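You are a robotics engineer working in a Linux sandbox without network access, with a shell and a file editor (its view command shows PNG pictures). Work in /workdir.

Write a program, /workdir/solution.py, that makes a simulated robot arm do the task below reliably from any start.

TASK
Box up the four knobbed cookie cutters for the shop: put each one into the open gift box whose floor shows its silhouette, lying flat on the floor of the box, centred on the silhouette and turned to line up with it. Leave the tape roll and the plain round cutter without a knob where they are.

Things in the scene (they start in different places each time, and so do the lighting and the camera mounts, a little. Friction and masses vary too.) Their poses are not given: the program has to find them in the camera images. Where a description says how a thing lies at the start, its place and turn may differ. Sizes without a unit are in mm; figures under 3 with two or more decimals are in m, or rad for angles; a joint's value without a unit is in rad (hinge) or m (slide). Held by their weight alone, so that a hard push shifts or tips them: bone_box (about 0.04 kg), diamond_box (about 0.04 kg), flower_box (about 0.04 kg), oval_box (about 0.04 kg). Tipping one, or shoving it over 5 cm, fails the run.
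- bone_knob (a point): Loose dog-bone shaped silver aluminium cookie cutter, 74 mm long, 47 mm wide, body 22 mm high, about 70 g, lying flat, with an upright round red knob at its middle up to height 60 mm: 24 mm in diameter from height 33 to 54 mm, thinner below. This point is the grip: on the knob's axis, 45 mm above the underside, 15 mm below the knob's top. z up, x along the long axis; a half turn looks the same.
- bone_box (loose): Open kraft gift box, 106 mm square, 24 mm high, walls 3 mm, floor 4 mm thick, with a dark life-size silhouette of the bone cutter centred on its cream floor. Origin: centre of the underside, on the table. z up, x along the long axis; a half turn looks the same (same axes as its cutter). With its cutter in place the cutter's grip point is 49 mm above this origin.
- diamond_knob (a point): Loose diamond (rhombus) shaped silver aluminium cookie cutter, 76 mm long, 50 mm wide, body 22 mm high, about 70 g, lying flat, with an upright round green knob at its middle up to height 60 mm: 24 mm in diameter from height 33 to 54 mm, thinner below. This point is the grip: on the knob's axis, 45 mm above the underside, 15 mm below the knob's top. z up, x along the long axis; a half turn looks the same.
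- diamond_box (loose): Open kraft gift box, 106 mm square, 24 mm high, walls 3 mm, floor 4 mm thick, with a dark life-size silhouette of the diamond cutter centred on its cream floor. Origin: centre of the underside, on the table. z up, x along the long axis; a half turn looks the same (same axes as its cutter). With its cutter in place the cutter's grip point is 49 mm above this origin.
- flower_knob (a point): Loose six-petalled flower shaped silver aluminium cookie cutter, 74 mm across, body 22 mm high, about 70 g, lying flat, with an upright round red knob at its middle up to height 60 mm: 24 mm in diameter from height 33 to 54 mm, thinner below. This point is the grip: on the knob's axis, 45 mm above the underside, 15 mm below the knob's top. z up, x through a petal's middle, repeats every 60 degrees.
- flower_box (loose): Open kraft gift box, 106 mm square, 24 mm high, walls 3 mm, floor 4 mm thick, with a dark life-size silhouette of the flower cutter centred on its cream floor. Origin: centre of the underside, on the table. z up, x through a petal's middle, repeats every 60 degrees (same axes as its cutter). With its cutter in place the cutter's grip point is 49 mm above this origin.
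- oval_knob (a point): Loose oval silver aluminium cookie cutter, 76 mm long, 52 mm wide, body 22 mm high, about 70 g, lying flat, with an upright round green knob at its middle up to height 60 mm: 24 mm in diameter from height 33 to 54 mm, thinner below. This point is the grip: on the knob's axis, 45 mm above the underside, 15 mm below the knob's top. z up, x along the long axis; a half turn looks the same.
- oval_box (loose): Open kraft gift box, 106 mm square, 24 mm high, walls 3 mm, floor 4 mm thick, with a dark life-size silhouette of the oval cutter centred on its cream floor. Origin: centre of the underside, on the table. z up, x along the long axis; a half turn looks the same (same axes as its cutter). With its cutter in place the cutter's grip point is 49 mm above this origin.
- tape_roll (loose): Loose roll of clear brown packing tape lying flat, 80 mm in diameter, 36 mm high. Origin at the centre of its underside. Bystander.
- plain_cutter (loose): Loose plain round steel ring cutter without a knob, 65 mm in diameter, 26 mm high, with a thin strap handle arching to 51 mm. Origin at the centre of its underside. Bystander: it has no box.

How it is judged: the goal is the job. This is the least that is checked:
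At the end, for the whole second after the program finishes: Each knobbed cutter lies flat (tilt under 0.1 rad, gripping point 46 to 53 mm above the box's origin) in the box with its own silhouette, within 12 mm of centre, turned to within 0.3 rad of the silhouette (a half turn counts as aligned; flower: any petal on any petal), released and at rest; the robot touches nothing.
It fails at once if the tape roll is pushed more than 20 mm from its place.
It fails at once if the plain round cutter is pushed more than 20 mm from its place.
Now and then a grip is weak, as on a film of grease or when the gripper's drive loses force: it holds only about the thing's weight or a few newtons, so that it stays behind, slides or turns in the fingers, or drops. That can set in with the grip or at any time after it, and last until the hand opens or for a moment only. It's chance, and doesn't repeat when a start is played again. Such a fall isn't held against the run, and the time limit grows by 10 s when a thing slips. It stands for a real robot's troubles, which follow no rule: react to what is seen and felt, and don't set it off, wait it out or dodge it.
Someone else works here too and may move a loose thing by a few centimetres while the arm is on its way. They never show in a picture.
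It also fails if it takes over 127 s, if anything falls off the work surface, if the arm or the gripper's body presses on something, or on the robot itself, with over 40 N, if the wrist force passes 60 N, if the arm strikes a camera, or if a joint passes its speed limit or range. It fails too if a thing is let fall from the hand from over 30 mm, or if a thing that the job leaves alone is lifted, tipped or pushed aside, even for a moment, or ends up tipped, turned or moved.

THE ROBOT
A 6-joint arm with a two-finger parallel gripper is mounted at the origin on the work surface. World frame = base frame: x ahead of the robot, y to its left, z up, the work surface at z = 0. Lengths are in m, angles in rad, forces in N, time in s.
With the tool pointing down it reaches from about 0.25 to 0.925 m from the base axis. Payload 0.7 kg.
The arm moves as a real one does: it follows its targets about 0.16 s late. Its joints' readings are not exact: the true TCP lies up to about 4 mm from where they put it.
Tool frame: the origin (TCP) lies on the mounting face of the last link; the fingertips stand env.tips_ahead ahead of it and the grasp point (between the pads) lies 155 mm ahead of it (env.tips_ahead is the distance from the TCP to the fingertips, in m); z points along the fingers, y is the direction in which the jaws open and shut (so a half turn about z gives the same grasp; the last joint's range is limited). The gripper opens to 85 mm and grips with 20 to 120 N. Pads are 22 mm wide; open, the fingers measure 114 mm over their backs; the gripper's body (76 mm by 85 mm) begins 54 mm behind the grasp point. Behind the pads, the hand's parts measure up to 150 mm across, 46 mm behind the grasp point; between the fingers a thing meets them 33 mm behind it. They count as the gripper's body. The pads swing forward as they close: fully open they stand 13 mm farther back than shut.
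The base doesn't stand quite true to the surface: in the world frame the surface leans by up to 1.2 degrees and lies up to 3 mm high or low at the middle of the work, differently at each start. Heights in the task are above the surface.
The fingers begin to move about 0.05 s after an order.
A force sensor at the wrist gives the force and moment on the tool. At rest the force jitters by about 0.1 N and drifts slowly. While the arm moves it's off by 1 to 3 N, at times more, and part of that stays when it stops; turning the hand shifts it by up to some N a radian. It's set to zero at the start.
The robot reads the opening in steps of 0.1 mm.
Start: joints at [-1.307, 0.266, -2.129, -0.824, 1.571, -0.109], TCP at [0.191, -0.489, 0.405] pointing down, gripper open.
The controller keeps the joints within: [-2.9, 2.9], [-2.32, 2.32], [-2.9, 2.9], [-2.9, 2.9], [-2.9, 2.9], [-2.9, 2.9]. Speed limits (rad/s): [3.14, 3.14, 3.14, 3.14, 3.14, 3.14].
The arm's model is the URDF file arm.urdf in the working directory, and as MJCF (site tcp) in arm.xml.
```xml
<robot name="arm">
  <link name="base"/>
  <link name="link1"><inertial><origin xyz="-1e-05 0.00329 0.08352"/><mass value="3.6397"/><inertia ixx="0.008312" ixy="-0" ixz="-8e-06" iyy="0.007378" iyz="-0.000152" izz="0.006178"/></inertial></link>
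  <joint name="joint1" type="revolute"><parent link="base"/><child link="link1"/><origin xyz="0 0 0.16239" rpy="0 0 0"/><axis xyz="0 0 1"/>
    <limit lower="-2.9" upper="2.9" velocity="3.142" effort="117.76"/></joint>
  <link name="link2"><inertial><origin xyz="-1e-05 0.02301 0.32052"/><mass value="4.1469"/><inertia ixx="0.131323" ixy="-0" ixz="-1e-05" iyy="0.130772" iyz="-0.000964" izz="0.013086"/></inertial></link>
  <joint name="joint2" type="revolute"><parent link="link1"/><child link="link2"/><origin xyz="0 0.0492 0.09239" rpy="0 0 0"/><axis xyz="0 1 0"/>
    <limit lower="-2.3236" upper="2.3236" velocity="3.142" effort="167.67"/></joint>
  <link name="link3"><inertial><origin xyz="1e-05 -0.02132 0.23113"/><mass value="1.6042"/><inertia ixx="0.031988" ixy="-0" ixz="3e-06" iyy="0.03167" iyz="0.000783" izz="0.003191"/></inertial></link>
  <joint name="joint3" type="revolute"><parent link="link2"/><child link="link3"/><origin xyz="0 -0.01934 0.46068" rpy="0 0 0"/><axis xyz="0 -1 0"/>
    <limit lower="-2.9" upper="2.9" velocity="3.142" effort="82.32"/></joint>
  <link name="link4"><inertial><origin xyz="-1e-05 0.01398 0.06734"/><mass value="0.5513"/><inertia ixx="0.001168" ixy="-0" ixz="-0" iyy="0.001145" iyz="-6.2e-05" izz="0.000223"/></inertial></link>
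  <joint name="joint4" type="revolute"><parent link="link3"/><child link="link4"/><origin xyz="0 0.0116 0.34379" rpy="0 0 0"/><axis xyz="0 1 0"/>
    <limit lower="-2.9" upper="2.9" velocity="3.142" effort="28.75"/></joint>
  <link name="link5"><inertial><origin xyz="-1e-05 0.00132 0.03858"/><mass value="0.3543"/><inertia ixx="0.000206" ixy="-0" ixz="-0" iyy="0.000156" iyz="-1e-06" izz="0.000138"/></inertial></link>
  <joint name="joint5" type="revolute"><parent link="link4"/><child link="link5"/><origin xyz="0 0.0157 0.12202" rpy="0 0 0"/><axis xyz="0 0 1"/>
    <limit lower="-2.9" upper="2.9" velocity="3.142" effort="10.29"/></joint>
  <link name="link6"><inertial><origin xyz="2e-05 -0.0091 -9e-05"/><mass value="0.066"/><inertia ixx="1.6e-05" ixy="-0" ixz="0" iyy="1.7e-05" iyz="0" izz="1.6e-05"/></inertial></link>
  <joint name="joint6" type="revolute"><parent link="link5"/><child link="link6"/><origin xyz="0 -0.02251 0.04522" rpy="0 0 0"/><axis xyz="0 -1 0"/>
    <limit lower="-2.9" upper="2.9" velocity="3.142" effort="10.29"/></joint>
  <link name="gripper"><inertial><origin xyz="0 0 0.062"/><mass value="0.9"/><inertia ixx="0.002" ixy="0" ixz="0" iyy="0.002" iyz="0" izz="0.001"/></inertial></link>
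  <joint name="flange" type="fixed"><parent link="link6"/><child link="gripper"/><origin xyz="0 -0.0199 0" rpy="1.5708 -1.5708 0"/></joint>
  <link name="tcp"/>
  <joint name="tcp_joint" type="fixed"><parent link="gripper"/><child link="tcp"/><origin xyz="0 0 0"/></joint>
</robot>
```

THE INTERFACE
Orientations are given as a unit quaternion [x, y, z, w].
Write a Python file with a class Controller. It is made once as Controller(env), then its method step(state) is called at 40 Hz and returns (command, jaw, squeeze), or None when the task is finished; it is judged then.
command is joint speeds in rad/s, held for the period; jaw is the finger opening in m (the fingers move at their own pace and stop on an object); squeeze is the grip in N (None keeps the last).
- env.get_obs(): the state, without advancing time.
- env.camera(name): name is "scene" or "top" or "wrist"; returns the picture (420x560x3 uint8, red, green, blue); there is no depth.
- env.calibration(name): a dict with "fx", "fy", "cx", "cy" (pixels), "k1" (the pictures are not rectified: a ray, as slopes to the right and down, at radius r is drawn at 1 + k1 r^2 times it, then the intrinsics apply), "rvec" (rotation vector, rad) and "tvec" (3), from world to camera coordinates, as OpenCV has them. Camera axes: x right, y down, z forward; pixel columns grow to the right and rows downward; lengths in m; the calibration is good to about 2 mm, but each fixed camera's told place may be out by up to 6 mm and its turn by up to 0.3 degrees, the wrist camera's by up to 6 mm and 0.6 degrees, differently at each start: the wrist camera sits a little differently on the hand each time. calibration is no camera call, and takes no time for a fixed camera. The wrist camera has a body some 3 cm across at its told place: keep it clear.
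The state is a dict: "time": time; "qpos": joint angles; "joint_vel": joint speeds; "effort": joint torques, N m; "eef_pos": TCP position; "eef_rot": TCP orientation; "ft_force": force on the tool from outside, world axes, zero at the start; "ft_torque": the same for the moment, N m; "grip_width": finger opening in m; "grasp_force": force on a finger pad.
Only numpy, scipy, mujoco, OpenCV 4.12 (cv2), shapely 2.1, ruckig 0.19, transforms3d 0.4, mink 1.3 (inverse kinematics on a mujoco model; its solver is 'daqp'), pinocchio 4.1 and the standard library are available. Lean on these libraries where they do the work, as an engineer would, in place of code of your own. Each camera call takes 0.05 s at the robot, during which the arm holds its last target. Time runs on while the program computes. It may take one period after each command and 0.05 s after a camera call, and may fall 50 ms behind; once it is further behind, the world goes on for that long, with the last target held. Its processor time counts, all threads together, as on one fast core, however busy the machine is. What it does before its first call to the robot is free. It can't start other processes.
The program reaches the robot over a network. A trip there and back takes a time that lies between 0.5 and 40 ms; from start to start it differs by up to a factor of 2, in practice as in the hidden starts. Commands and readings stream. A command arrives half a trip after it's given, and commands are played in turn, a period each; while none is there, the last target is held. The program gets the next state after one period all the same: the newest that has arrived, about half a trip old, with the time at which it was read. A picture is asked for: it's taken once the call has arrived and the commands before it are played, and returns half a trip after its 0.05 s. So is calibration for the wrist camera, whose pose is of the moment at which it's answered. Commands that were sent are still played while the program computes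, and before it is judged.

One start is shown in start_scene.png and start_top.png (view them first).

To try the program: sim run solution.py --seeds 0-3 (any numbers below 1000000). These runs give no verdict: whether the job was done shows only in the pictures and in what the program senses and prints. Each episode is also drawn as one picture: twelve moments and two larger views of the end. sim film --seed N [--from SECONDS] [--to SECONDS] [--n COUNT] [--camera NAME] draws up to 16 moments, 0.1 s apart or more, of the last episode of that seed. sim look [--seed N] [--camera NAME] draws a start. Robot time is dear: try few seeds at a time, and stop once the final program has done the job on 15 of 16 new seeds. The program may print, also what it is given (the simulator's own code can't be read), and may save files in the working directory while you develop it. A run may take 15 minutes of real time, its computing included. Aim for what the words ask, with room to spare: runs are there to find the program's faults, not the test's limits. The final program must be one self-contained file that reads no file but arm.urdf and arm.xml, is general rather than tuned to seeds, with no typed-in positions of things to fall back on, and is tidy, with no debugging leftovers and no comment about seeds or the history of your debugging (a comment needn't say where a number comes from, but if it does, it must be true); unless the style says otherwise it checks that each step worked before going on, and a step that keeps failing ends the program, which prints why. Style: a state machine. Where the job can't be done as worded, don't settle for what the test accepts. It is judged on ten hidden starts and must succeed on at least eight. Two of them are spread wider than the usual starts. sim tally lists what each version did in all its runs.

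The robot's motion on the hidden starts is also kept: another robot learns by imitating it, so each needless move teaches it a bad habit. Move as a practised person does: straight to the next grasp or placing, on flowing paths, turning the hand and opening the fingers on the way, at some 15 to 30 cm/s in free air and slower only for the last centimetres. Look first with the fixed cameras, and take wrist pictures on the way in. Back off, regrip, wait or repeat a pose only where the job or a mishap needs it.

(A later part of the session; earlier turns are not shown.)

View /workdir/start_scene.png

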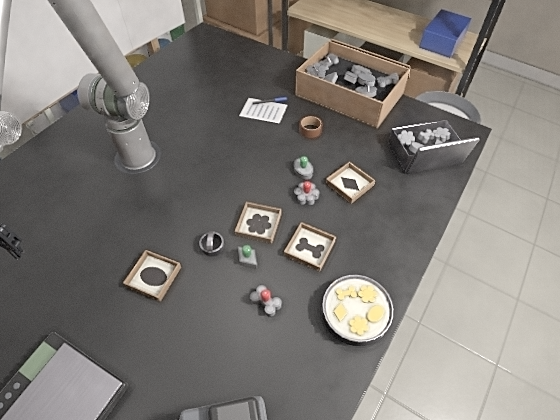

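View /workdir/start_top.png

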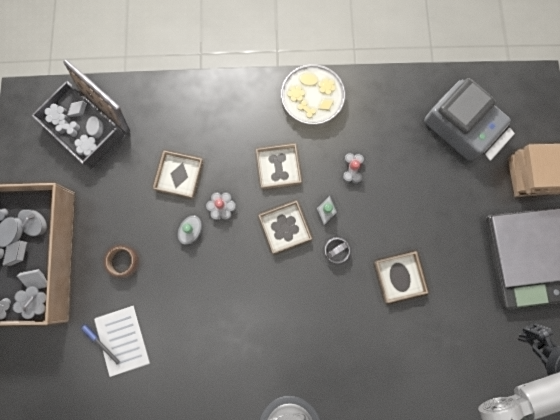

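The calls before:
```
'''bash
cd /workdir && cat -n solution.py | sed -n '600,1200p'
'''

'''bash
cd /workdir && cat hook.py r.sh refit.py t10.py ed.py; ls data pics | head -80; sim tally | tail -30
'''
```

```text
   600	    screw = find_screw(view, knob)
   601	    return NO_FIT if screw is None else CutterFinder(view, name, screw).gripped(expected)
   602	
   603	
   604	def near_box(view, name, expected, radius, mask, height_known):
   605	    """A box's pose in a wrist picture: where it is expected or, failing that, within radius."""
   606	    edges = thinned(box_edges(name, expected, view.eye), 2)
   607	    slack = (0.02, 0.02, 0.0003 if height_known else 0.01, 0.003, 0.003, 0.2)
   608	
   609	    def attempt(angles, rises, reach):
   610	        poses = [pose(expected[:3, 3] + [0, 0, rise], (0, 0, yaw_of(expected) + angle))
   611	                 for angle in angles for rise in rises]
   612	        fit = view.search(edges, poses, reach, 2, mask)
   613	        for spans in ((10, 6), (4, 3, 3)):
   614	            fit = view.refine(box_edges(name, fit.pose, view.eye), fit.pose, slack, mask, spans)
   615	        return fit
   616	
   617	    fit = attempt((-0.06, 0.0, 0.06), [0.0] if height_known else (-0.008, 0.0, 0.008), 0.014)
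   618	    return fit if fit.quality > 0.75 else best_fit([fit, attempt(np.linspace(-0.6, 0.6, 13), [0.0], radius)])
   619	
   620	
   621	def trusted(fit, expected):
   622	    """A good fit is believed; a fair one only if it shows the thing where it was expected."""
   623	    if fit.quality < FAIR_FIT:
   624	        return False
   625	    change = np.linalg.inv(expected) @ fit.pose
   626	    return fit.quality > GOOD_FIT or (np.linalg.norm(change[:3, 3]) < 0.004
   627	                                      and abs(wrap(yaw_of(change), np.pi / 3)) < 0.08)
   628	
   629	
   630	def cutter_solids(name, cutter):
   631	    return [transform(cutter, CUTTER_BODY[name]), transform(cutter, KNOB_BODY)]
   632	
   633	
   634	def lies_in_place(name, cutter, box):
   635	    inside = np.linalg.inv(box) @ cutter
   636	    return (np.hypot(*inside[:2, 3]) < PLACED_OFFSET and abs(inside[2, 3] - BOX_FLOOR) < 0.012
   637	            and abs(wrap(yaw_of(inside), SYMMETRY[name])) < PLACED_TURN and tilt_of(cutter) < PLACED_TILT)
   638	
   639	
   640	# ---------------------------------------------------------------- motion
   641	
   642	class Profile:
   643	    """Jerk-limited motion of some coordinates towards a goal that may change at any time."""
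   644	
   645	    def __init__(self, start, acceleration, jerk):
   646	        self.planner = ruckig.Ruckig(len(start))
   647	        self.max_acceleration, self.max_jerk = acceleration, jerk
   648	        self.position, self.goal = np.array(start), np.array(start)
   649	        self.velocity, self.acceleration = np.zeros(len(start)), np.zeros(len(start))
   650	        self.trajectory = None
   651	        self.clock = 0.0
   652	
   653	    @property
   654	    def time_left(self):
   655	        return max(self.trajectory.duration - self.clock, 0.0) if self.trajectory else 0.0
   656	
   657	    def aim(self, goal, speeds, end_velocity=0.0):
   658	        """Head for a new goal from the present motion; the same goal changes nothing."""
   659	        if np.allclose(goal, self.goal, rtol=0, atol=1e-5):
   660	            return
   661	        plan, trajectory = ruckig.InputParameter(len(goal)), ruckig.Trajectory(len(goal))
   662	        plan.current_position, plan.target_position = self.position.round(7), np.round(goal, 7)
   663	        plan.current_velocity, plan.current_acceleration = self.velocity.round(7), self.acceleration.round(7)
   664	        plan.target_velocity = [end_velocity] * len(goal)
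   665	        plan.max_velocity = np.maximum(speeds, np.abs(self.velocity))
   666	        plan.max_acceleration, plan.max_jerk = self.max_acceleration, self.max_jerk
   667	        plan.synchronization = ruckig.Synchronization.Phase
   668	        try:
   669	            self.planner.calculate(plan, trajectory)
   670	        except ruckig.RuckigError:
   671	            plan.synchronization = ruckig.Synchronization.No
   672	            self.planner.calculate(plan, trajectory)
   673	        self.goal, self.trajectory, self.clock = np.array(goal), trajectory, 0.0
   674	
   675	    def advance(self):
   676	        if self.trajectory:
   677	            self.clock += PERIOD
   678	            self.position, self.velocity, self.acceleration = np.array(self.trajectory.at_time(self.clock))
   679	
   680	
   681	class Motion:
   682	    """Turns hand goals into joint speeds. Height has its own profile, so corners are rounded."""
   683	
   684	    def __init__(self, qpos):
   685	        model = mujoco.MjModel.from_xml_path("arm.xml")
   686	        self.sensed = mink.Configuration(model)
   687	        self.target = mink.Configuration(model, np.array(qpos))
   688	        self.task = mink.FrameTask("tcp", "site", position_cost=1.0, orientation_cost=0.3)
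   689	        self.limits = [mink.ConfigurationLimit(model, min_distance_from_limits=0.05)]
   690	        hand = self.hand_at(qpos)
   691	        self.level = Profile([*hand[:2, 3], yaw_of(hand), 0.0], [0.8, 0.8, 4.0, 2.0], [6.0, 6.0, 25.0, 15.0])
   692	        self.upright = Profile([hand[2, 3]], [1.4], [14.0])
   693	
   694	    def hand_at(self, qpos):
   695	        self.sensed.update(np.array(qpos))
   696	        tool = self.sensed.get_transform_frame_to_world("tcp", "site").as_matrix()
   697	        return tool @ np.linalg.inv(TOOL_IN_HAND)
   698	
   699	    def velocity_at(self, qpos, joint_vel):
   700	        return (self.hand_at(qpos + PERIOD * joint_vel) - self.hand_at(qpos))[:3, 3] / PERIOD
   701	
   702	    @property
   703	    def height(self):
   704	        return self.upright.position[0]
   705	
   706	    @property
   707	    def yaw(self):
   708	        return self.level.position[2]
   709	
   710	    def go_over(self, place, yaw, pitch=0.0):
   711	        way = np.abs(place[:2] - self.level.position[:2]) + 1e-6
   712	        speeds = TRAVEL_SPEED * np.maximum(way / np.hypot(*way), 0.3)
   713	        self.level.aim([place[0], place[1], yaw, pitch], [*speeds, 1.5, 0.8])
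   714	
   715	    def go_to_height(self, height, speed=None, end_velocity=0.0):
   716	        speed = speed or (CLIMB_SPEED if height > self.height else SINK_SPEED)
   717	        self.upright.aim([height], [speed], end_velocity)
   718	
   719	    def stop_climbing(self):
   720	        """Aim for about the height at which braking ends."""
   721	        self.go_to_height(self.height + 0.13 * self.upright.velocity[0])
   722	
   723	    def lined_up(self, within):
   724	        """Whether the hand is over its goal to within a distance, and turned about as well."""
   725	        left = self.level.goal - self.level.position
   726	        return np.hypot(*left[:2]) < within and np.abs(left[2:]).max() < 15 * within
   727	
   728	    def joint_speeds(self):
   729	        self.level.advance()
   730	        self.upright.advance()
   731	        x, y, yaw, pitch = self.level.position
   732	        self.task.set_target(mink.SE3.from_matrix(hand_pose((x, y, self.height), yaw, pitch) @ TOOL_IN_HAND))
   733	        before = self.target.q
   734	        for _ in range(2):
   735	            step = mink.solve_ik(self.target, [self.task], PERIOD, "daqp", damping=1e-6, limits=self.limits)
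   736	            self.target.integrate_inplace(step, PERIOD)
   737	        speeds = (self.target.q - before) / PERIOD
   738	        speeds /= max(1.0, np.abs(speeds).max() / JOINT_SPEED)
   739	        self.target.update(before + speeds * PERIOD)
   740	        return speeds
   741	
   742	
   743	# ---------------------------------------------------------------- the job
   744	
   745	class GiveUp(Exception):
   746	    """A step keeps failing."""
   747	
   748	
   749	class Leg:
   750	    """Progress on one way in: up to the cruising height, across, and down to the goal."""
   751	
   752	    def __init__(self, leave, cruise):
   753	        self.leave = leave            # height from which the hand may move sideways
   754	        self.cruise = cruise
   755	        self.under_way = False
   756	        self.sinking = False
   757	        self.glanced = False          # the early picture is taken
   758	        self.confirmed = False        # the last picture agreed with the goal
   759	        self.looks = 0
   760	        self.misses = 0
   761	        self.next_look = 0.0
   762	
   763	
   764	class Controller:
   765	    """Each state is a method, run once a period, that returns the next state or None to stay.
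   766	
   767	    survey -> choose -> reach -> grip -> carry -> touch_down -> release -> withdraw -> choose,
   768	    and at last -> review -> finished. A weak grip leads to regrip or put_back, a slip or a
   769	    misplaced cutter back to reach, and a thing out of sight to search.
   770	    """
   771	
   772	    def __init__(self, env):
   773	        self.env = env
   774	        self.now = env.get_obs()
   775	        self.motion = Motion(self.now["qpos"])
   776	        self.hand = self.motion.hand_at(self.now["qpos"])
   777	        self.lens = self.mount = None
   778	        self.cutters, self.boxes = {}, {}
   779	        self.todo = set(COLOUR)
   780	        self.unsure = set(COLOUR)     # cutters told from their twins only from afar
   781	        self.seen_boxes = set()       # boxes whose height the wrist camera has measured
   782	        self.upset = set()            # cutters that may not lie flat
   783	        self.name = None              # the cutter being dealt with
   784	        self.held = None              # its pose in the hand frame, while gripped
   785	        self.leg = None
   786	        self.vantage = None           # where a search looks from
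   787	        self.reviewed = set()         # cutters that the final review has sent the hand back to
   788	        self.jaw = OPEN
   789	        self.tries = Counter()
   790	        self.forces = deque(maxlen=12)
   791	        self.state, self.since = self.survey, self.now["time"]
   792	
   793	    def step(self, state):
   794	        self.now = state
   795	        self.hand = self.motion.hand_at(state["qpos"])
   796	        self.forces.append(state["ft_force"][2])
   797	        try:
   798	            following = self.state()
   799	        except GiveUp as reason:
   800	            print(f"Giving up: {reason}.")
   801	            return None
   802	        if following == self.finished:
   803	            return self.finished()
   804	        if following:
   805	            self.state, self.since = following, self.now["time"]
   806	        return self.motion.joint_speeds(), self.jaw, SQUEEZE
   807	
   808	    @property
   809	    def elapsed(self):
   810	        return self.now["time"] - self.since
   811	
   812	    @property
   813	    def push(self):
   814	        """The upward force on the hand, over what it was a moment ago."""
   815	        return self.forces[-1] - np.median(self.forces)
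   816	
   817	    @property
   818	    def hand_empty(self):
   819	        return self.now["grip_width"] < 2 * KNOB_RADIUS - 0.006
   820	
   821	    @property
   822	    def over_pick(self):
   823	        """Whether the hand is still over the place where it took hold of the cutter."""
   824	        return distance(self.hand[:3, 3], on_axis(self.cutters[self.name], GRIP_HEIGHT)) < 0.01
   825	
   826	    def check_time(self):
   827	        if self.elapsed > 12.0:
   828	            raise GiveUp(f"the arm does not arrive ({self.name})")
   829	
   830	    def let_go(self):
   831	        """Whether the opening fingers have cleared the knob."""
   832	        if self.elapsed > 3.0:
   833	            raise GiveUp("the fingers do not open")
   834	        return self.now["grip_width"] > 2 * KNOB_RADIUS + 0.006
   835	
   836	    def mishap(self, what):
   837	        """Report a failed step, and give up if the same one keeps failing."""
   838	        message = f"{what} ({self.name})" if self.name else what
   839	        print(f"{self.now['time']:.1f} s: {message}")
   840	        self.tries[message] += 1
   841	        if self.tries[message] >= MAX_TRIES:
   842	            raise GiveUp(f"{message}, {MAX_TRIES} times")
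   843	
   844	    # ---- looking
   845	
   846	    def fixed_view(self, camera):
   847	        calibration = self.env.calibration(camera)
   848	        return View(self.env.camera(camera), calibration, camera_pose(calibration))
   849	
   850	    def wrist_view(self):
   851	        """A wrist picture with the fingers masked out, and the hand's pose when it was taken."""
   852	        before = self.now
   853	        image = self.env.camera("wrist")
   854	        after = self.now = self.env.get_obs()
   855	        path = CubicHermiteSpline(*([before[key], after[key]] for key in ("time", "qpos", "joint_vel")))
   856	        hand = self.motion.hand_at(path(after["time"] - PICTURE_AGE))
   857	        view = View(image, self.lens, hand @ self.mount)
   858	        view.hidden = view.covered([transform(hand, solid) for solid in finger_solids(before["grip_width"])])
   859	        return view, hand
   860	
   861	    def calibrate_wrist(self):
   862	        """Shift the told camera mount so that the open pads appear where they are."""
   863	        self.lens = self.env.calibration("wrist")
   864	        self.mount = np.linalg.inv(self.hand) @ camera_pose(self.lens)
   865	        pads = find_pads(View(self.env.camera("wrist"), self.lens, self.mount), self.now["grip_width"])
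   866	        if pads.quality > FAIR_FIT:
   867	            self.mount[:3, 3] -= pads.pose[:3, 3]
   868	
   869	    def own_knob(self, view, expected, radius):
   870	        """The nearest knob to the expected pose that is not this cutter's twin's, or None."""
   871	        middle = on_axis(expected, KNOB_MIDDLE)
   872	        twin = self.cutters[TWIN[self.name]][:3, 3]
   873	        knobs = [knob for knob in view.knobs(COLOUR[self.name], middle[2])
   874	                 if distance(knob.position, middle) < radius
   875	                 and distance(knob.position, twin) > min(0.045, distance(knob.position, middle))]
   876	        return min(knobs, key=lambda knob: distance(knob.position, middle), default=None)
   877	
   878	    def look_at_cutter(self):
   879	        """Update the pose of the cutter from a wrist picture; whether it was seen."""
   880	        name, twin = self.name, TWIN[self.name]
   881	        view, _ = self.wrist_view()
   882	        knob = self.own_knob(view, self.cutters[name], 0.12)
   883	        if knob is None:
   884	            return False
   885	        table = self.boxes[name][2, 3] if name in self.upset else None
   886	        fit = near_cutter(view, name, knob, self.cutters[name], table)
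   887	        if name in self.unsure:
   888	            other = near_cutter(view, twin, knob, self.cutters[name])
   889	            if other.quality > max(fit.quality, GOOD_FIT):
   890	                self.cutters[name], self.name, fit = self.cutters[twin], twin, other
   891	        if fit.quality > GOOD_FIT:
< truncated lines 293-319 >
...dius, empty):
   919	        """Fit the cutter's box to what the cutter leaves in view; whether that worked."""
   920	        name = self.name
   921	        box = near_box(view, name if empty else None, self.boxes[name], radius,
   922	                       view.covered(cutter_solids(name, cutter)), name in self.seen_boxes)
   923	        if not trusted(box, self.boxes[name]):
   924	            return False
   925	        self.boxes[name] = box.pose
   926	        self.seen_boxes.add(name)
   927	        return True
   928	
   929	    def in_sight(self, point):
   930	        """Whether a point is near and inside the wrist picture, clear of the fingers."""
   931	        right, down, ahead = transform(np.linalg.inv(self.hand @ self.mount), [point])[0]
   932	        near = distance(point, self.hand[:3, 3])
   933	        return near < 0.02 or (near < 0.10 and abs(right) < 0.4 * ahead and -0.3 < down / ahead < 0.1)
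   934	
   935	    # ---- goals: (grasp point, yaw, pitch)
   936	
   937	    def pick_goal(self):
   938	        cutter, box = self.cutters[self.name], self.boxes[self.name]
   939	        point, yaw = on_axis(cutter, GRIP_HEIGHT), self.motion.level.goal[2]
   940	        if tilt_of(cutter) > PROPPED_TILT:
   941	            # Propped up on something: lean the hand with it, a pad on either side of the slope.
   942	            yaw = nearest_yaw(bearing(cutter[:3, 2]), np.pi, yaw, point)
   943	            return point, yaw, np.arctan2(cutter[:2, 2] @ [np.cos(yaw), np.sin(yaw)], cutter[2, 2])
   944	        # The knob is round, so the hand turns only as far as keeps the wrist in range.
   945	        turn = wrap(yaw_of(box) - yaw_of(cutter), SYMMETRY[self.name])
   946	        if not self.leg.glanced:
   947	            for middle in (bearing(box[:3, 3]) - turn, bearing(point)):
   948	                yaw = np.clip(yaw, middle - HAND_TURN, middle + HAND_TURN)
   949	        return point, yaw, 0.0
   950	
   951	    def place_goal(self):
   952	        box = self.boxes[self.name]
   953	        lean = np.arctan2(self.held[0, 2], self.held[2, 2])
   954	        pitch = -lean if abs(lean) > 0.06 else 0.0
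   955	        yaw = yaw_of(box) - yaw_of(hand_pose((0, 0, 0), 0, pitch) @ self.held)
   956	        yaw = nearest_yaw(yaw, SYMMETRY[self.name], self.motion.level.goal[2], box[:3, 3])
   957	        offset = (hand_pose((0, 0, 0), yaw, pitch) @ self.held)[:3, 3]
   958	        return on_axis(box, BOX_FLOOR) - offset, yaw, pitch
   959	
   960	    def steer(self, goal, hover, aim, look, creep=0.0):
   961	        """One period of a leg towards goal(), which look() corrects on the way in.
   962	
   963	        An early picture is taken when the point aim comes into sight. The hand only passes
   964	        below the hover height (above the goal) once it is lined up and a picture from just
   965	        above has confirmed the goal. With creep, it slows to TOUCH_SPEED that far above it.
   966	        """
   967	        leg, motion = self.leg, self.motion
   968	        point = goal()[0]
   969	        low = leg.sinking and motion.height < point[2] + hover + BRAKING
   970	        if leg.under_way and not leg.confirmed and self.now["time"] >= leg.next_look:
   971	            final = low and motion.lined_up(0.008)
   972	            if final or (not leg.glanced and self.in_sight(aim)):
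   973	                seen = look()
   974	                leg.glanced, leg.next_look = True, self.now["time"] + 0.15
   975	                if final:
   976	                    leg.looks += 1
   977	                    leg.misses += not seen
   978	                    motion.go_over(*goal())
   979	                    leg.confirmed = seen and motion.lined_up(0.010)
   980	
   981	        point, yaw, pitch = goal()
   982	        if leg.under_way and motion.level.time_left < 0.35:
   983	            leg.sinking = True
   984	        leg.under_way |= motion.height >= leg.leave
   985	        if leg.under_way:
   986	            motion.go_over(point, yaw, pitch)
   987	        if not leg.sinking:
   988	            motion.go_to_height(leg.cruise)
   989	        elif low and not leg.confirmed:
   990	            motion.go_to_height(point[2] + hover)
   991	        elif creep and leg.confirmed:
   992	            motion.go_to_height(point[2] + creep, end_velocity=-TOUCH_SPEED)
   993	        else:
   994	            motion.go_to_height(point[2])
   995	        return point
   996	
   997	    # ---- states
   998	
   999	    def survey(self):
  1000	        """Find everything with the fixed cameras."""
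  1001	        if self.mount is None:
  1002	            self.calibrate_wrist()
  1003	        for camera in ("top", "scene"):
  1004	            view = self.fixed_view(camera)
  1005	            if len(self.boxes) < len(COLOUR):
  1006	                self.boxes = survey_boxes(view) | self.boxes
  1007	            if len(self.cutters) < len(COLOUR):
  1008	                self.cutters = max(self.cutters, survey_cutters(view), key=len)
  1009	            if len(self.boxes) == len(self.cutters) == len(COLOUR):
  1010	                return self.choose()
  1011	        self.mishap("the fixed cameras do not show all four cutters and boxes")
  1012	        return None
  1013	
  1014	    def choose(self):
  1015	        """Take the first cutter of the shortest round."""
  1016	        if not self.todo:
  1017	            return self.review
  1018	
  1019	        def empty_way(order):
  1020	            starts = [self.hand] + [self.boxes[name] for name in order]
  1021	            return sum(distance(start[:3, 3], self.cutters[name][:3, 3])
  1022	                       for start, name in zip(starts, order))
  1023	
  1024	        self.name = min(itertools.permutations(sorted(self.todo)), key=empty_way)[0]
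  1025	        return self.start_reach()
  1026	
  1027	    def start_reach(self):
  1028	        self.held, self.jaw = None, OPEN
  1029	        table = max(self.cutters[self.name][2, 3], 0.0)
  1030	        self.leg = Leg(leave=table + PICK_HOVER - 0.01, cruise=table + PICK_CRUISE)
  1031	        return self.reach
  1032	
  1033	    def reach(self):
  1034	        """Bring the open fingers down round the knob."""
  1035	        knob = on_axis(self.cutters[self.name], KNOB_TOP)
  1036	        point = self.steer(self.pick_goal, PICK_HOVER - GRIP_HEIGHT, knob, self.look_at_cutter)
  1037	        if self.name not in self.todo:
  1038	            return self.choose()
  1039	        if self.leg.sinking and self.push > BUMP_FORCE:
  1040	            self.mishap("the fingers met something on the way down")
  1041	            self.upset.add(self.name)
  1042	            return self.start_reach()
  1043	        if not self.leg.confirmed and (self.leg.misses >= 2 or self.leg.looks >= 6):
  1044	            self.mishap("the cutter was not seen standing up")
  1045	            self.upset.add(self.name)
  1046	            return self.start_search()
  1047	        if self.leg.confirmed and np.linalg.norm(self.hand[:3, 3] - point) < 0.007:
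  1048	            self.jaw = 0.0
  1049	            return self.grip
  1050	        return self.check_time()
  1051	
  1052	    def grip(self):
  1053	        """Close the fingers and feel for the knob."""
  1054	        width = self.now["grip_width"]
  1055	        on_knob = abs(width - 2 * KNOB_RADIUS) < 0.004
  1056	        if on_knob and self.now["grasp_force"] > 0.5 * SQUEEZE:
  1057	            self.held = np.linalg.inv(self.hand) @ self.cutters[self.name]
  1058	            self.held[1, 3] = 0.0
  1059	            return self.start_carry()
  1060	        if on_knob and self.elapsed > 0.7:
  1061	            self.mishap("the grip is weak")
  1062	            self.jaw = OPEN
  1063	            return self.regrip
  1064	        if width < 2 * KNOB_RADIUS - 0.004 or self.elapsed > 1.2:
  1065	            self.mishap("the fingers did not close on the knob")
  1066	            self.upset.add(self.name)
  1067	            return self.start_reach()
  1068	        return None
  1069	
  1070	    def regrip(self):
  1071	        if not self.let_go():
  1072	            return None
  1073	        self.jaw = 0.0
  1074	        return self.grip
  1075	
  1076	    def start_carry(self):
  1077	        cutter, box = self.cutters[self.name], self.boxes[self.name]
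  1078	        table = max(cutter[2, 3] if tilt_of(cutter) < PROPPED_TILT else 0.0, box[2, 3], 0.0)
  1079	        inside = distance(self.hand[:3, 3], box[:3, 3]) < 0.03
  1080	        cruise = table + (PLACE_HOVER + BRAKING if inside else PLACE_CRUISE) + GRIP_HEIGHT
  1081	        self.leg = Leg(leave=min(cutter[2, 3] + LIFT_CLEAR + GRIP_HEIGHT, cruise - 0.005), cruise=cruise)
  1082	        return self.carry
  1083	
  1084	    def carry(self):
  1085	        """Take the cutter over its box and down between the walls."""
  1086	        if self.hand_empty:
  1087	            return self.lost()
  1088	        if not self.leg.under_way and self.over_pick and self.now["grasp_force"] < 0.4 * SQUEEZE:
  1089	            self.mishap("the grip went weak while lifting")
  1090	            self.motion.stop_climbing()
  1091	            return self.put_back
  1092	        box = self.boxes[self.name]
  1093	        self.steer(self.place_goal, PLACE_HOVER - BOX_FLOOR, box[:3, 3], self.look_at_box, CREEP)
  1094	        if self.leg.sinking and self.push > BUMP_FORCE:
  1095	            self.mishap("the cutter met something on the way down")
  1096	            return self.start_carry()
  1097	        if not self.leg.confirmed and (self.leg.misses >= 3 or self.leg.looks >= 8):
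  1098	            self.mishap("the box or the held cutter was not seen clearly")
  1099	            return self.start_search()
  1100	        if self.leg.confirmed and self.motion.upright.time_left == 0:
  1101	            return self.touch_down
  1102	        return self.check_time()
  1103	
  1104	    def put_back(self):
  1105	        """Stop lifting and, if the cutter has come along, set it down again for a fresh grip."""
  1106	        if self.hand_empty:
  1107	            return self.lost()
  1108	        if self.elapsed < 0.5:
  1109	            return None
  1110	        height = on_axis(self.cutters[self.name], GRIP_HEIGHT)[2]
  1111	        self.motion.go_to_height(height, 2 * TOUCH_SPEED)
  1112	        if self.push > TOUCH_FORCE or self.hand[2, 3] < height + 0.004:
  1113	            return self.start_reach()
  1114	        return self.check_time()
  1115	
  1116	    def lost(self):
  1117	        """The cutter has left the fingers: go back to where it should have landed."""
  1118	        self.mishap("the cutter slipped out")
  1119	        if not self.over_pick:
  1120	            # It flies on with the hand, and may come to lie on the table or on a box wall.
  1121	            place = self.hand[:3, 3] + 0.07 * self.motion.velocity_at(self.now["qpos"], self.now["joint_vel"])
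  1122	            place[2] = self.boxes[self.name][2, 3] + BOX_RIM / 2
  1123	            self.cutters[self.name] = pose(place, (0, 0, yaw_of(self.hand @ self.held)))
  1124	        self.upset.add(self.name)
  1125	        following = self.start_reach()
  1126	        self.leg.next_look = self.now["time"] + 0.3
  1127	        return following
  1128	
  1129	    def touch_down(self):
  1130	        """Sink slowly until the floor is felt."""
  1131	        point = self.place_goal()[0]
  1132	        above = self.hand[2, 3] - point[2]
  1133	        if self.hand_empty:
  1134	            return self.lost()
  1135	        self.motion.go_to_height(point[2] - 0.008, TOUCH_SPEED)
  1136	        if above > 0.012 and self.push > BUMP_FORCE:
  1137	            self.mishap("the cutter met something on the way down")
  1138	            return self.start_carry()
  1139	        if (above < 0.012 and self.push > TOUCH_FORCE) or above < -0.005 or self.elapsed > 1.5:
  1140	            self.motion.go_to_height(self.hand[2, 3])
  1141	            self.cutters[self.name] = self.hand @ self.held
  1142	            self.held, self.jaw = None, OPEN
  1143	            return self.release
  1144	        return None
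  1145	
  1146	    def release(self):
  1147	        if not self.let_go():
  1148	            return None
  1149	        self.motion.go_to_height(max(self.boxes[self.name][2, 3], 0.0) + PICK_CRUISE)
  1150	        return self.withdraw
  1151	
  1152	    def withdraw(self):
  1153	        """Rise, and see on the way up whether the cutter lies as it should."""
  1154	        if self.motion.height < self.boxes[self.name][2, 3] + PICK_HOVER:
  1155	            return None
  1156	        seen = self.look_at_cutter()
  1157	        if self.name not in self.todo:
  1158	            return self.choose()
  1159	        self.mishap("the cutter does not lie in place" if seen else "the placed cutter was not seen")
  1160	        self.upset.add(self.name)
  1161	        return self.start_reach()
  1162	
  1163	    def start_search(self):
  1164	        back = 0.05 * np.array([np.cos(self.motion.yaw), np.sin(self.motion.yaw)])
  1165	        self.vantage = self.motion.level.position[:2] - back
  1166	        self.motion.go_to_height(SEARCH_HEIGHT)
  1167	        return self.search
  1168	
  1169	    def search(self):
  1170	        """Draw up and back for a wider view of a thing that was not where it was expected."""
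  1171	        if self.held is not None and self.hand_empty:
  1172	            return self.lost()
  1173	        if self.motion.height > PLACE_CRUISE + GRIP_HEIGHT:
  1174	            self.motion.go_over(self.vantage, self.motion.yaw)
  1175	        if distance(self.hand[:3, 3], self.vantage) > 0.008:
  1176	            return self.check_time()
  1177	        if self.held is not None:
  1178	            self.look_at_box(0.09)
  1179	            return self.start_carry()
  1180	        for view in itertools.chain([self.wrist_view()[0]], map(self.fixed_view, ("top", "scene"))):
  1181	            knob = self.own_knob(view, self.cutters[self.name], 0.35)
  1182	            if knob:
  1183	                self.cutters[self.name][:2, 3] = knob.position[:2]
  1184	                break
  1185	        return self.start_reach()
  1186	
  1187	    def review(self):
  1188	        """With the hand clear, see from above that no boxed cutter has since been shifted."""
  1189	        if self.motion.upright.time_left > 0:
  1190	            return None
  1191	        view = self.fixed_view("top")
  1192	        for name, box in self.boxes.items():
  1193	            self.name = name
  1194	            knob = self.own_knob(view, self.cutters[name], 0.06)
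  1195	            if knob is None or name in self.reviewed:
  1196	                continue
  1197	            seen = far_filled_box(view, box)
  1198	            if seen.quality > 0.7 and distance(knob.position, seen.pose[:3, 3]) > 0.011:
  1199	                self.mishap("a boxed cutter seems shifted")
  1200	                self.boxes[name] = seen.pose
```

```text

# ---- development hooks
import pickle as _pk, os as _os, time as _t, hashlib as _h
_Base=Controller; _L=dict(log=[],pics=[],fits=[],msg=[])
def _wrap(fn):
    f=globals()[fn]
    def g(view,*a,**k):
        t=_t.process_time();r=f(view,*a,**k)
        _L['fits'].append((fn,len(_L['pics'])-1,a[0],r,_t.process_time()-t));return r
    globals()[fn]=g
for _f in('near_cutter','held_cutter','near_box','find_pads'):_wrap(_f)
_VI=View.__init__
def _vi(s,image,lens,camera):
    _VI(s,image,lens,camera);c=_L['c'];_L['pics'].append(dict(im=image,lens=lens,cam=camera,t=c.now['time'],state=c.state.__name__,name=c.name,hand=c.hand,w=c.now['grip_width'],held=c.held,cutters={k:v.copy() for k,v in c.cutters.items()},boxes=dict(c.boxes)))
View.__init__=_vi
class Controller(_Base):
    def mishap(s,w): _L['msg'].append((s.now['time'],w));super().mishap(w)
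    def step(s,st):
        _L['c']=s;old=s.state.__name__
        try: r=super().step(st)
        except Exception:
            import traceback;traceback.print_exc();print(traceback.format_exc());r=None
        if old=='touch_down' and s.state.__name__=='release': print('   touch %s above %.1f push %.1f'%(s.name,1e3*(s.cutters[s.name][2,3]-s.boxes[s.name][2,3]-.004),s.push))
        _L['log'].append(dict(st=st,state=old,hand=s.hand,cmd=np.r_[s.motion.level.position,s.motion.height],name=s.name))
        if r is None or st['time']>70:
            for n in COLOUR:
                if n in s.boxes and n in s.cutters:
                    i=np.linalg.inv(s.boxes[n])@s.cutters[n];print('  ',n,(i[:3,3]*1e3).round(1),'yaw %.3f tilt %.3f'%(wrap(yaw_of(i),SYMMETRY[n]),tilt_of(s.cutters[n])))
            print('   minq',{k:round(float(min([f[3].quality for f in _L['fits'] if f[0]==k] or [9])),2) for k in('near_cutter','held_cutter','near_box','find_pads')})
            s.fixed_view('top');s.fixed_view('scene')
            tag=_h.md5(_L['pics'][0]['cam'].tobytes()+_L['pics'][1]['cam'].tobytes()).hexdigest()[:4];print('   tag',tag)
            _L.pop('c');_L['fits']=[(a,b,c,tuple(d),e) for a,b,c,d,e in _L['fits']];_pk.dump(_L,open('data/r_%s.pkl'%tag,'wb'));return None
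        return r
cat solution.py hook.py > dev.py; sim run dev.py --seeds $1
from show import *
import time
ims=[]
for t in sys.argv[1:]:
  L=load(t);BB={};HH=None
  for i,p in enumerate(L['pics']):
    F=[f for f in L['fits'] if f[1]==i and f[0]!='find_pads']
    if not F: continue
    t0=time.process_time()
    v=View(p['im'],p['lens'],p['cam']);n=p['name'];hand=p['cam']@np.linalg.inv(np.linalg.inv(L['pics'][0]['cam'])@np.eye(4)) if 0 else p['cam']@np.linalg.inv(L['pics'][0]['cam']@np.eye(4))
    pad=[f for f in L['fits'] if f[0]=='find_pads'][0][3][0];m=L['pics'][0]['cam'].copy();hand=p['cam']@np.linalg.inv(m)
    v.hidden=v.covered([transform(hand,s) for s in finger_solids(p['w'])])
    if p['held'] is not None: p['held']=HH if HH is not None else p['held']
    else: HH=None
    E=hand@p['held'] if p['held'] is not None else p['cutters'][n]
    K=v.knobs(COLOUR[n],E[2,3]+.05)
    if not K: print(i,'noknob');continue
    C=(near_cutter if p['held'] is None else held_cutter)(v,n,min(K,key=lambda k:distance(k.position,E[:3,3])),E)
    if C.pose is None: print(i,'noscrew');continue
    h=np.linalg.inv(hand)@C.pose;HH=h if p['held'] is not None else None
    if HH is not None: print('HELD',t,i,n,((h-p['held'])[:3,3]*1e3).round(1),round(wrap(yaw_of(h)-yaw_of(p['held']),SYMMETRY[n]),2),round(tilt_of(h),3),round(C.quality,2))
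    s=f"{t} {i} {p['state']} {n} C {(h if p['held'] is not None else C.pose)[:3,3].__mul__(1e3).round(1)} tilt {tilt_of(C.pose):.3f} q {C.quality:.2f}"
    if any(f[0]=='near_box' for f in F):
        nn=n if p['held'] is not None else None;mask=v.covered(cutter_solids(n,C.pose))
        B=near_box(v,nn,BB.get(n,p['boxes'][n]),.05,mask,n in BB);BB[n]=B.pose;s+=f" B {B.pose[:3,3].__mul__(1e3).round(1)} {yaw_of(B.pose):.3f} q {B.quality:.2f} {(time.process_time()-t0)*1e3:.0f}ms"
        e=box_edges(nn,B.pose,v.eye);px,no=v.draw(e,B.pose);o,c=v.edge_offsets(e,px,no,4);u=px.round().astype(int).clip(0,[559,419]);ok=(mask[u[:,1],u[:,0]]==0)&(c>3)
        s+=' '+' '.join('%.1f'%np.median(o[k]) if k.any() else '-' for k in (ok&(e.channels==0),ok&(e.channels==1)&(e.steps>0),ok&(e.steps<0)))
    print(s)
    if C.quality<.6:
        im=p['im'][...,::-1].copy();ov(v,CUTTER_EDGES[n],C.pose,im,(0,0,255));cv2.putText(im,s[:28],(5,18),0,.55,(0,255,255),2);ims.append(im)
if ims: sheet(ims[:12])
import sys,pickle
from sol_t import *
np.set_printoptions(precision=2,suppress=True,linewidth=200)
Z=np.arange(-20,21,4)*1e-3;print(' '*34,Z*1e3)
for t in sys.argv[1:]:
  L=pickle.load(open(f'data/r_{t}.pkl','rb'))
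  for i,p in enumerate(L['pics'][:16]):
    if p['state'] not in('carry','reach','withdraw'):continue
    v=View(p['im'],p['lens'],p['cam']);n=p['name'];hand=p['cam']@np.linalg.inv(L['pics'][0]['cam']);v.hidden=v.covered([transform(hand,s) for s in finger_solids(p['w'])]);S=[]
    F=[f for f in L['fits'] if f[1]==i and f[0].endswith('cutter') and f[3][0] is not None]
    if not F: continue
    C=F[0][3][0]
    if p['state']=='reach':
        k=min(v.knobs(COLOUR[n],.05),key=lambda k:distance(k.position,C[:3,3]));f=CutterFinder(v,n,find_screw(v,k))
        for z in Z: f.settle(f.sweep([f.UPRIGHT],[z+KNOB_TOP]),(.02,.02,1e-4,.006,.006,.2));S.append(v.sharp)
    else:
        m=v.covered(cutter_solids(n,C));nn=n if p['state']=='carry' else None
        for z in Z:
            E=p['boxes'][n];E=pose(v.point_at(v.project(E[:3,3]),z),(0,0,yaw_of(E)));b=v.search(thinned(box_edges(nn,E,v.eye),2),[turned(E,a) for a in(-.05,0,.05)],.014,2,m).pose
            v.refine(box_edges(nn,b,v.eye),b,(.02,.02,1e-4,.003,.003,.2),m,(6,4,3,3));S.append(v.sharp)
    print(f"{t} {i:2d} {p['state']:8s} {n:8s} {Z[np.argmax(S)]*1e3:5.0f}  ",np.array(S))
class Ed:
    def __init__(s,f='solution.py'): s.f=f; s.s=open(f).read()
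    def r(s,a,b):
        assert a in s.s,a
        s.s=s.s.replace(a,b)
    def between(s,a,b,new):
        i=s.s.index(a);j=s.s.index(b,i);s.s=s.s[:i]+new+s.s[j:]
    def save(s): open(s.f,'w').write(s.s)
data:
lt100.png
lt101.png
lt102.png
lt103.png
lt104.png
lt105.png
lt106.png
lt107.png
lt108.png
lt109.png
lt110.png
lt111.png
lt112.png
lt113.png
lt114.png
lt115.png
lt116.png
lt117.png
lt118.png
lt119.png
lt120.png
lt121.png
lt122.png
lt123.png
lt124.png
lt125.png
lt126.png
lt127.png
lt128.png
lt129.png
lt130.png
lt131.png
lt132.png
lt133.png
lt134.png
lt135.png
lt136.png
lt137.png
lt138.png
lt139.png
lt140.png
lt141.png
lt142.png
lt143.png
lt144.png
lt145.png
lt146.png
lt147.png
lt148.png
lt149.png
lt150.png
lt151.png
lt152.png
lt153.png
lt154.png
lt155.png
lt156.png
lt157.png
lt158.png
lt159.png
lt160.png
lt161.png
lt162.png
lt163.png
lt164.png
lt165.png
lt166.png
lt167.png
lt168.png
lt169.png
lt170.png
lt171.png
lt172.png
lt173.png
lt174.png
lt175.png
lt176.png
lt177.png
lt178.png
versions 1-3: 8 runs
version 4, dev.py: 4 runs, on seeds 1-4; peak wrist force 34 N, highest fall 0 mm, largest shift of a thing to be left alone 0 mm
version 5, dev.py: 1 runs, on seeds 151; peak wrist force 30 N, highest fall 0 mm, largest shift of a thing to be left alone 0 mm
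version 6, devdrop.py: 1 runs, on seeds 5; peak wrist force 24 N, highest fall 52 mm, largest shift of a thing to be left alone 0 mm
version 7, dev.py: 8 runs, on seeds 6-13; peak wrist force 31 N, highest fall 0 mm, largest shift of a thing to be left alone 0 mm
version 8, devdrop.py: 2 runs, on seeds 20-21; peak wrist force 8 N, highest fall 7 mm, largest shift of a thing to be left alone 0 mm
version 9, devdrop.py: 2 runs, on seeds 20-21; peak wrist force 6 N, highest fall 4 mm, largest shift of a thing to be left alone 0 mm
version 10, devdrop.py: 1 runs, on seeds 22; peak wrist force 8 N, highest fall 4 mm, largest shift of a thing to be left alone 0 mm
version 11, devdrop.py: 2 runs, on seeds 22-23; peak wrist force 59 N, highest fall 14 mm, largest shift of a thing to be left alone 0 mm
version 12, devdrop.py: 1 runs, on seeds 23; peak wrist force 22 N, highest fall 2 mm, largest shift of a thing to be left alone 0 mm
version 13, dev.py: 3 runs, on seeds 30-32; peak wrist force 23 N, highest fall 0 mm, largest shift of a thing to be left alone 0 mm
version 14, solution.py as it stands: 8 runs, on seeds 1000-1007; peak wrist force 45 N, highest fall 8 mm, largest shift of a thing to be left alone 0 mm
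version 15, dev.py: 2 runs, on seeds 1002,1007; peak wrist force 57 N, highest fall 5 mm, largest shift of a thing to be left alone 0 mm
```

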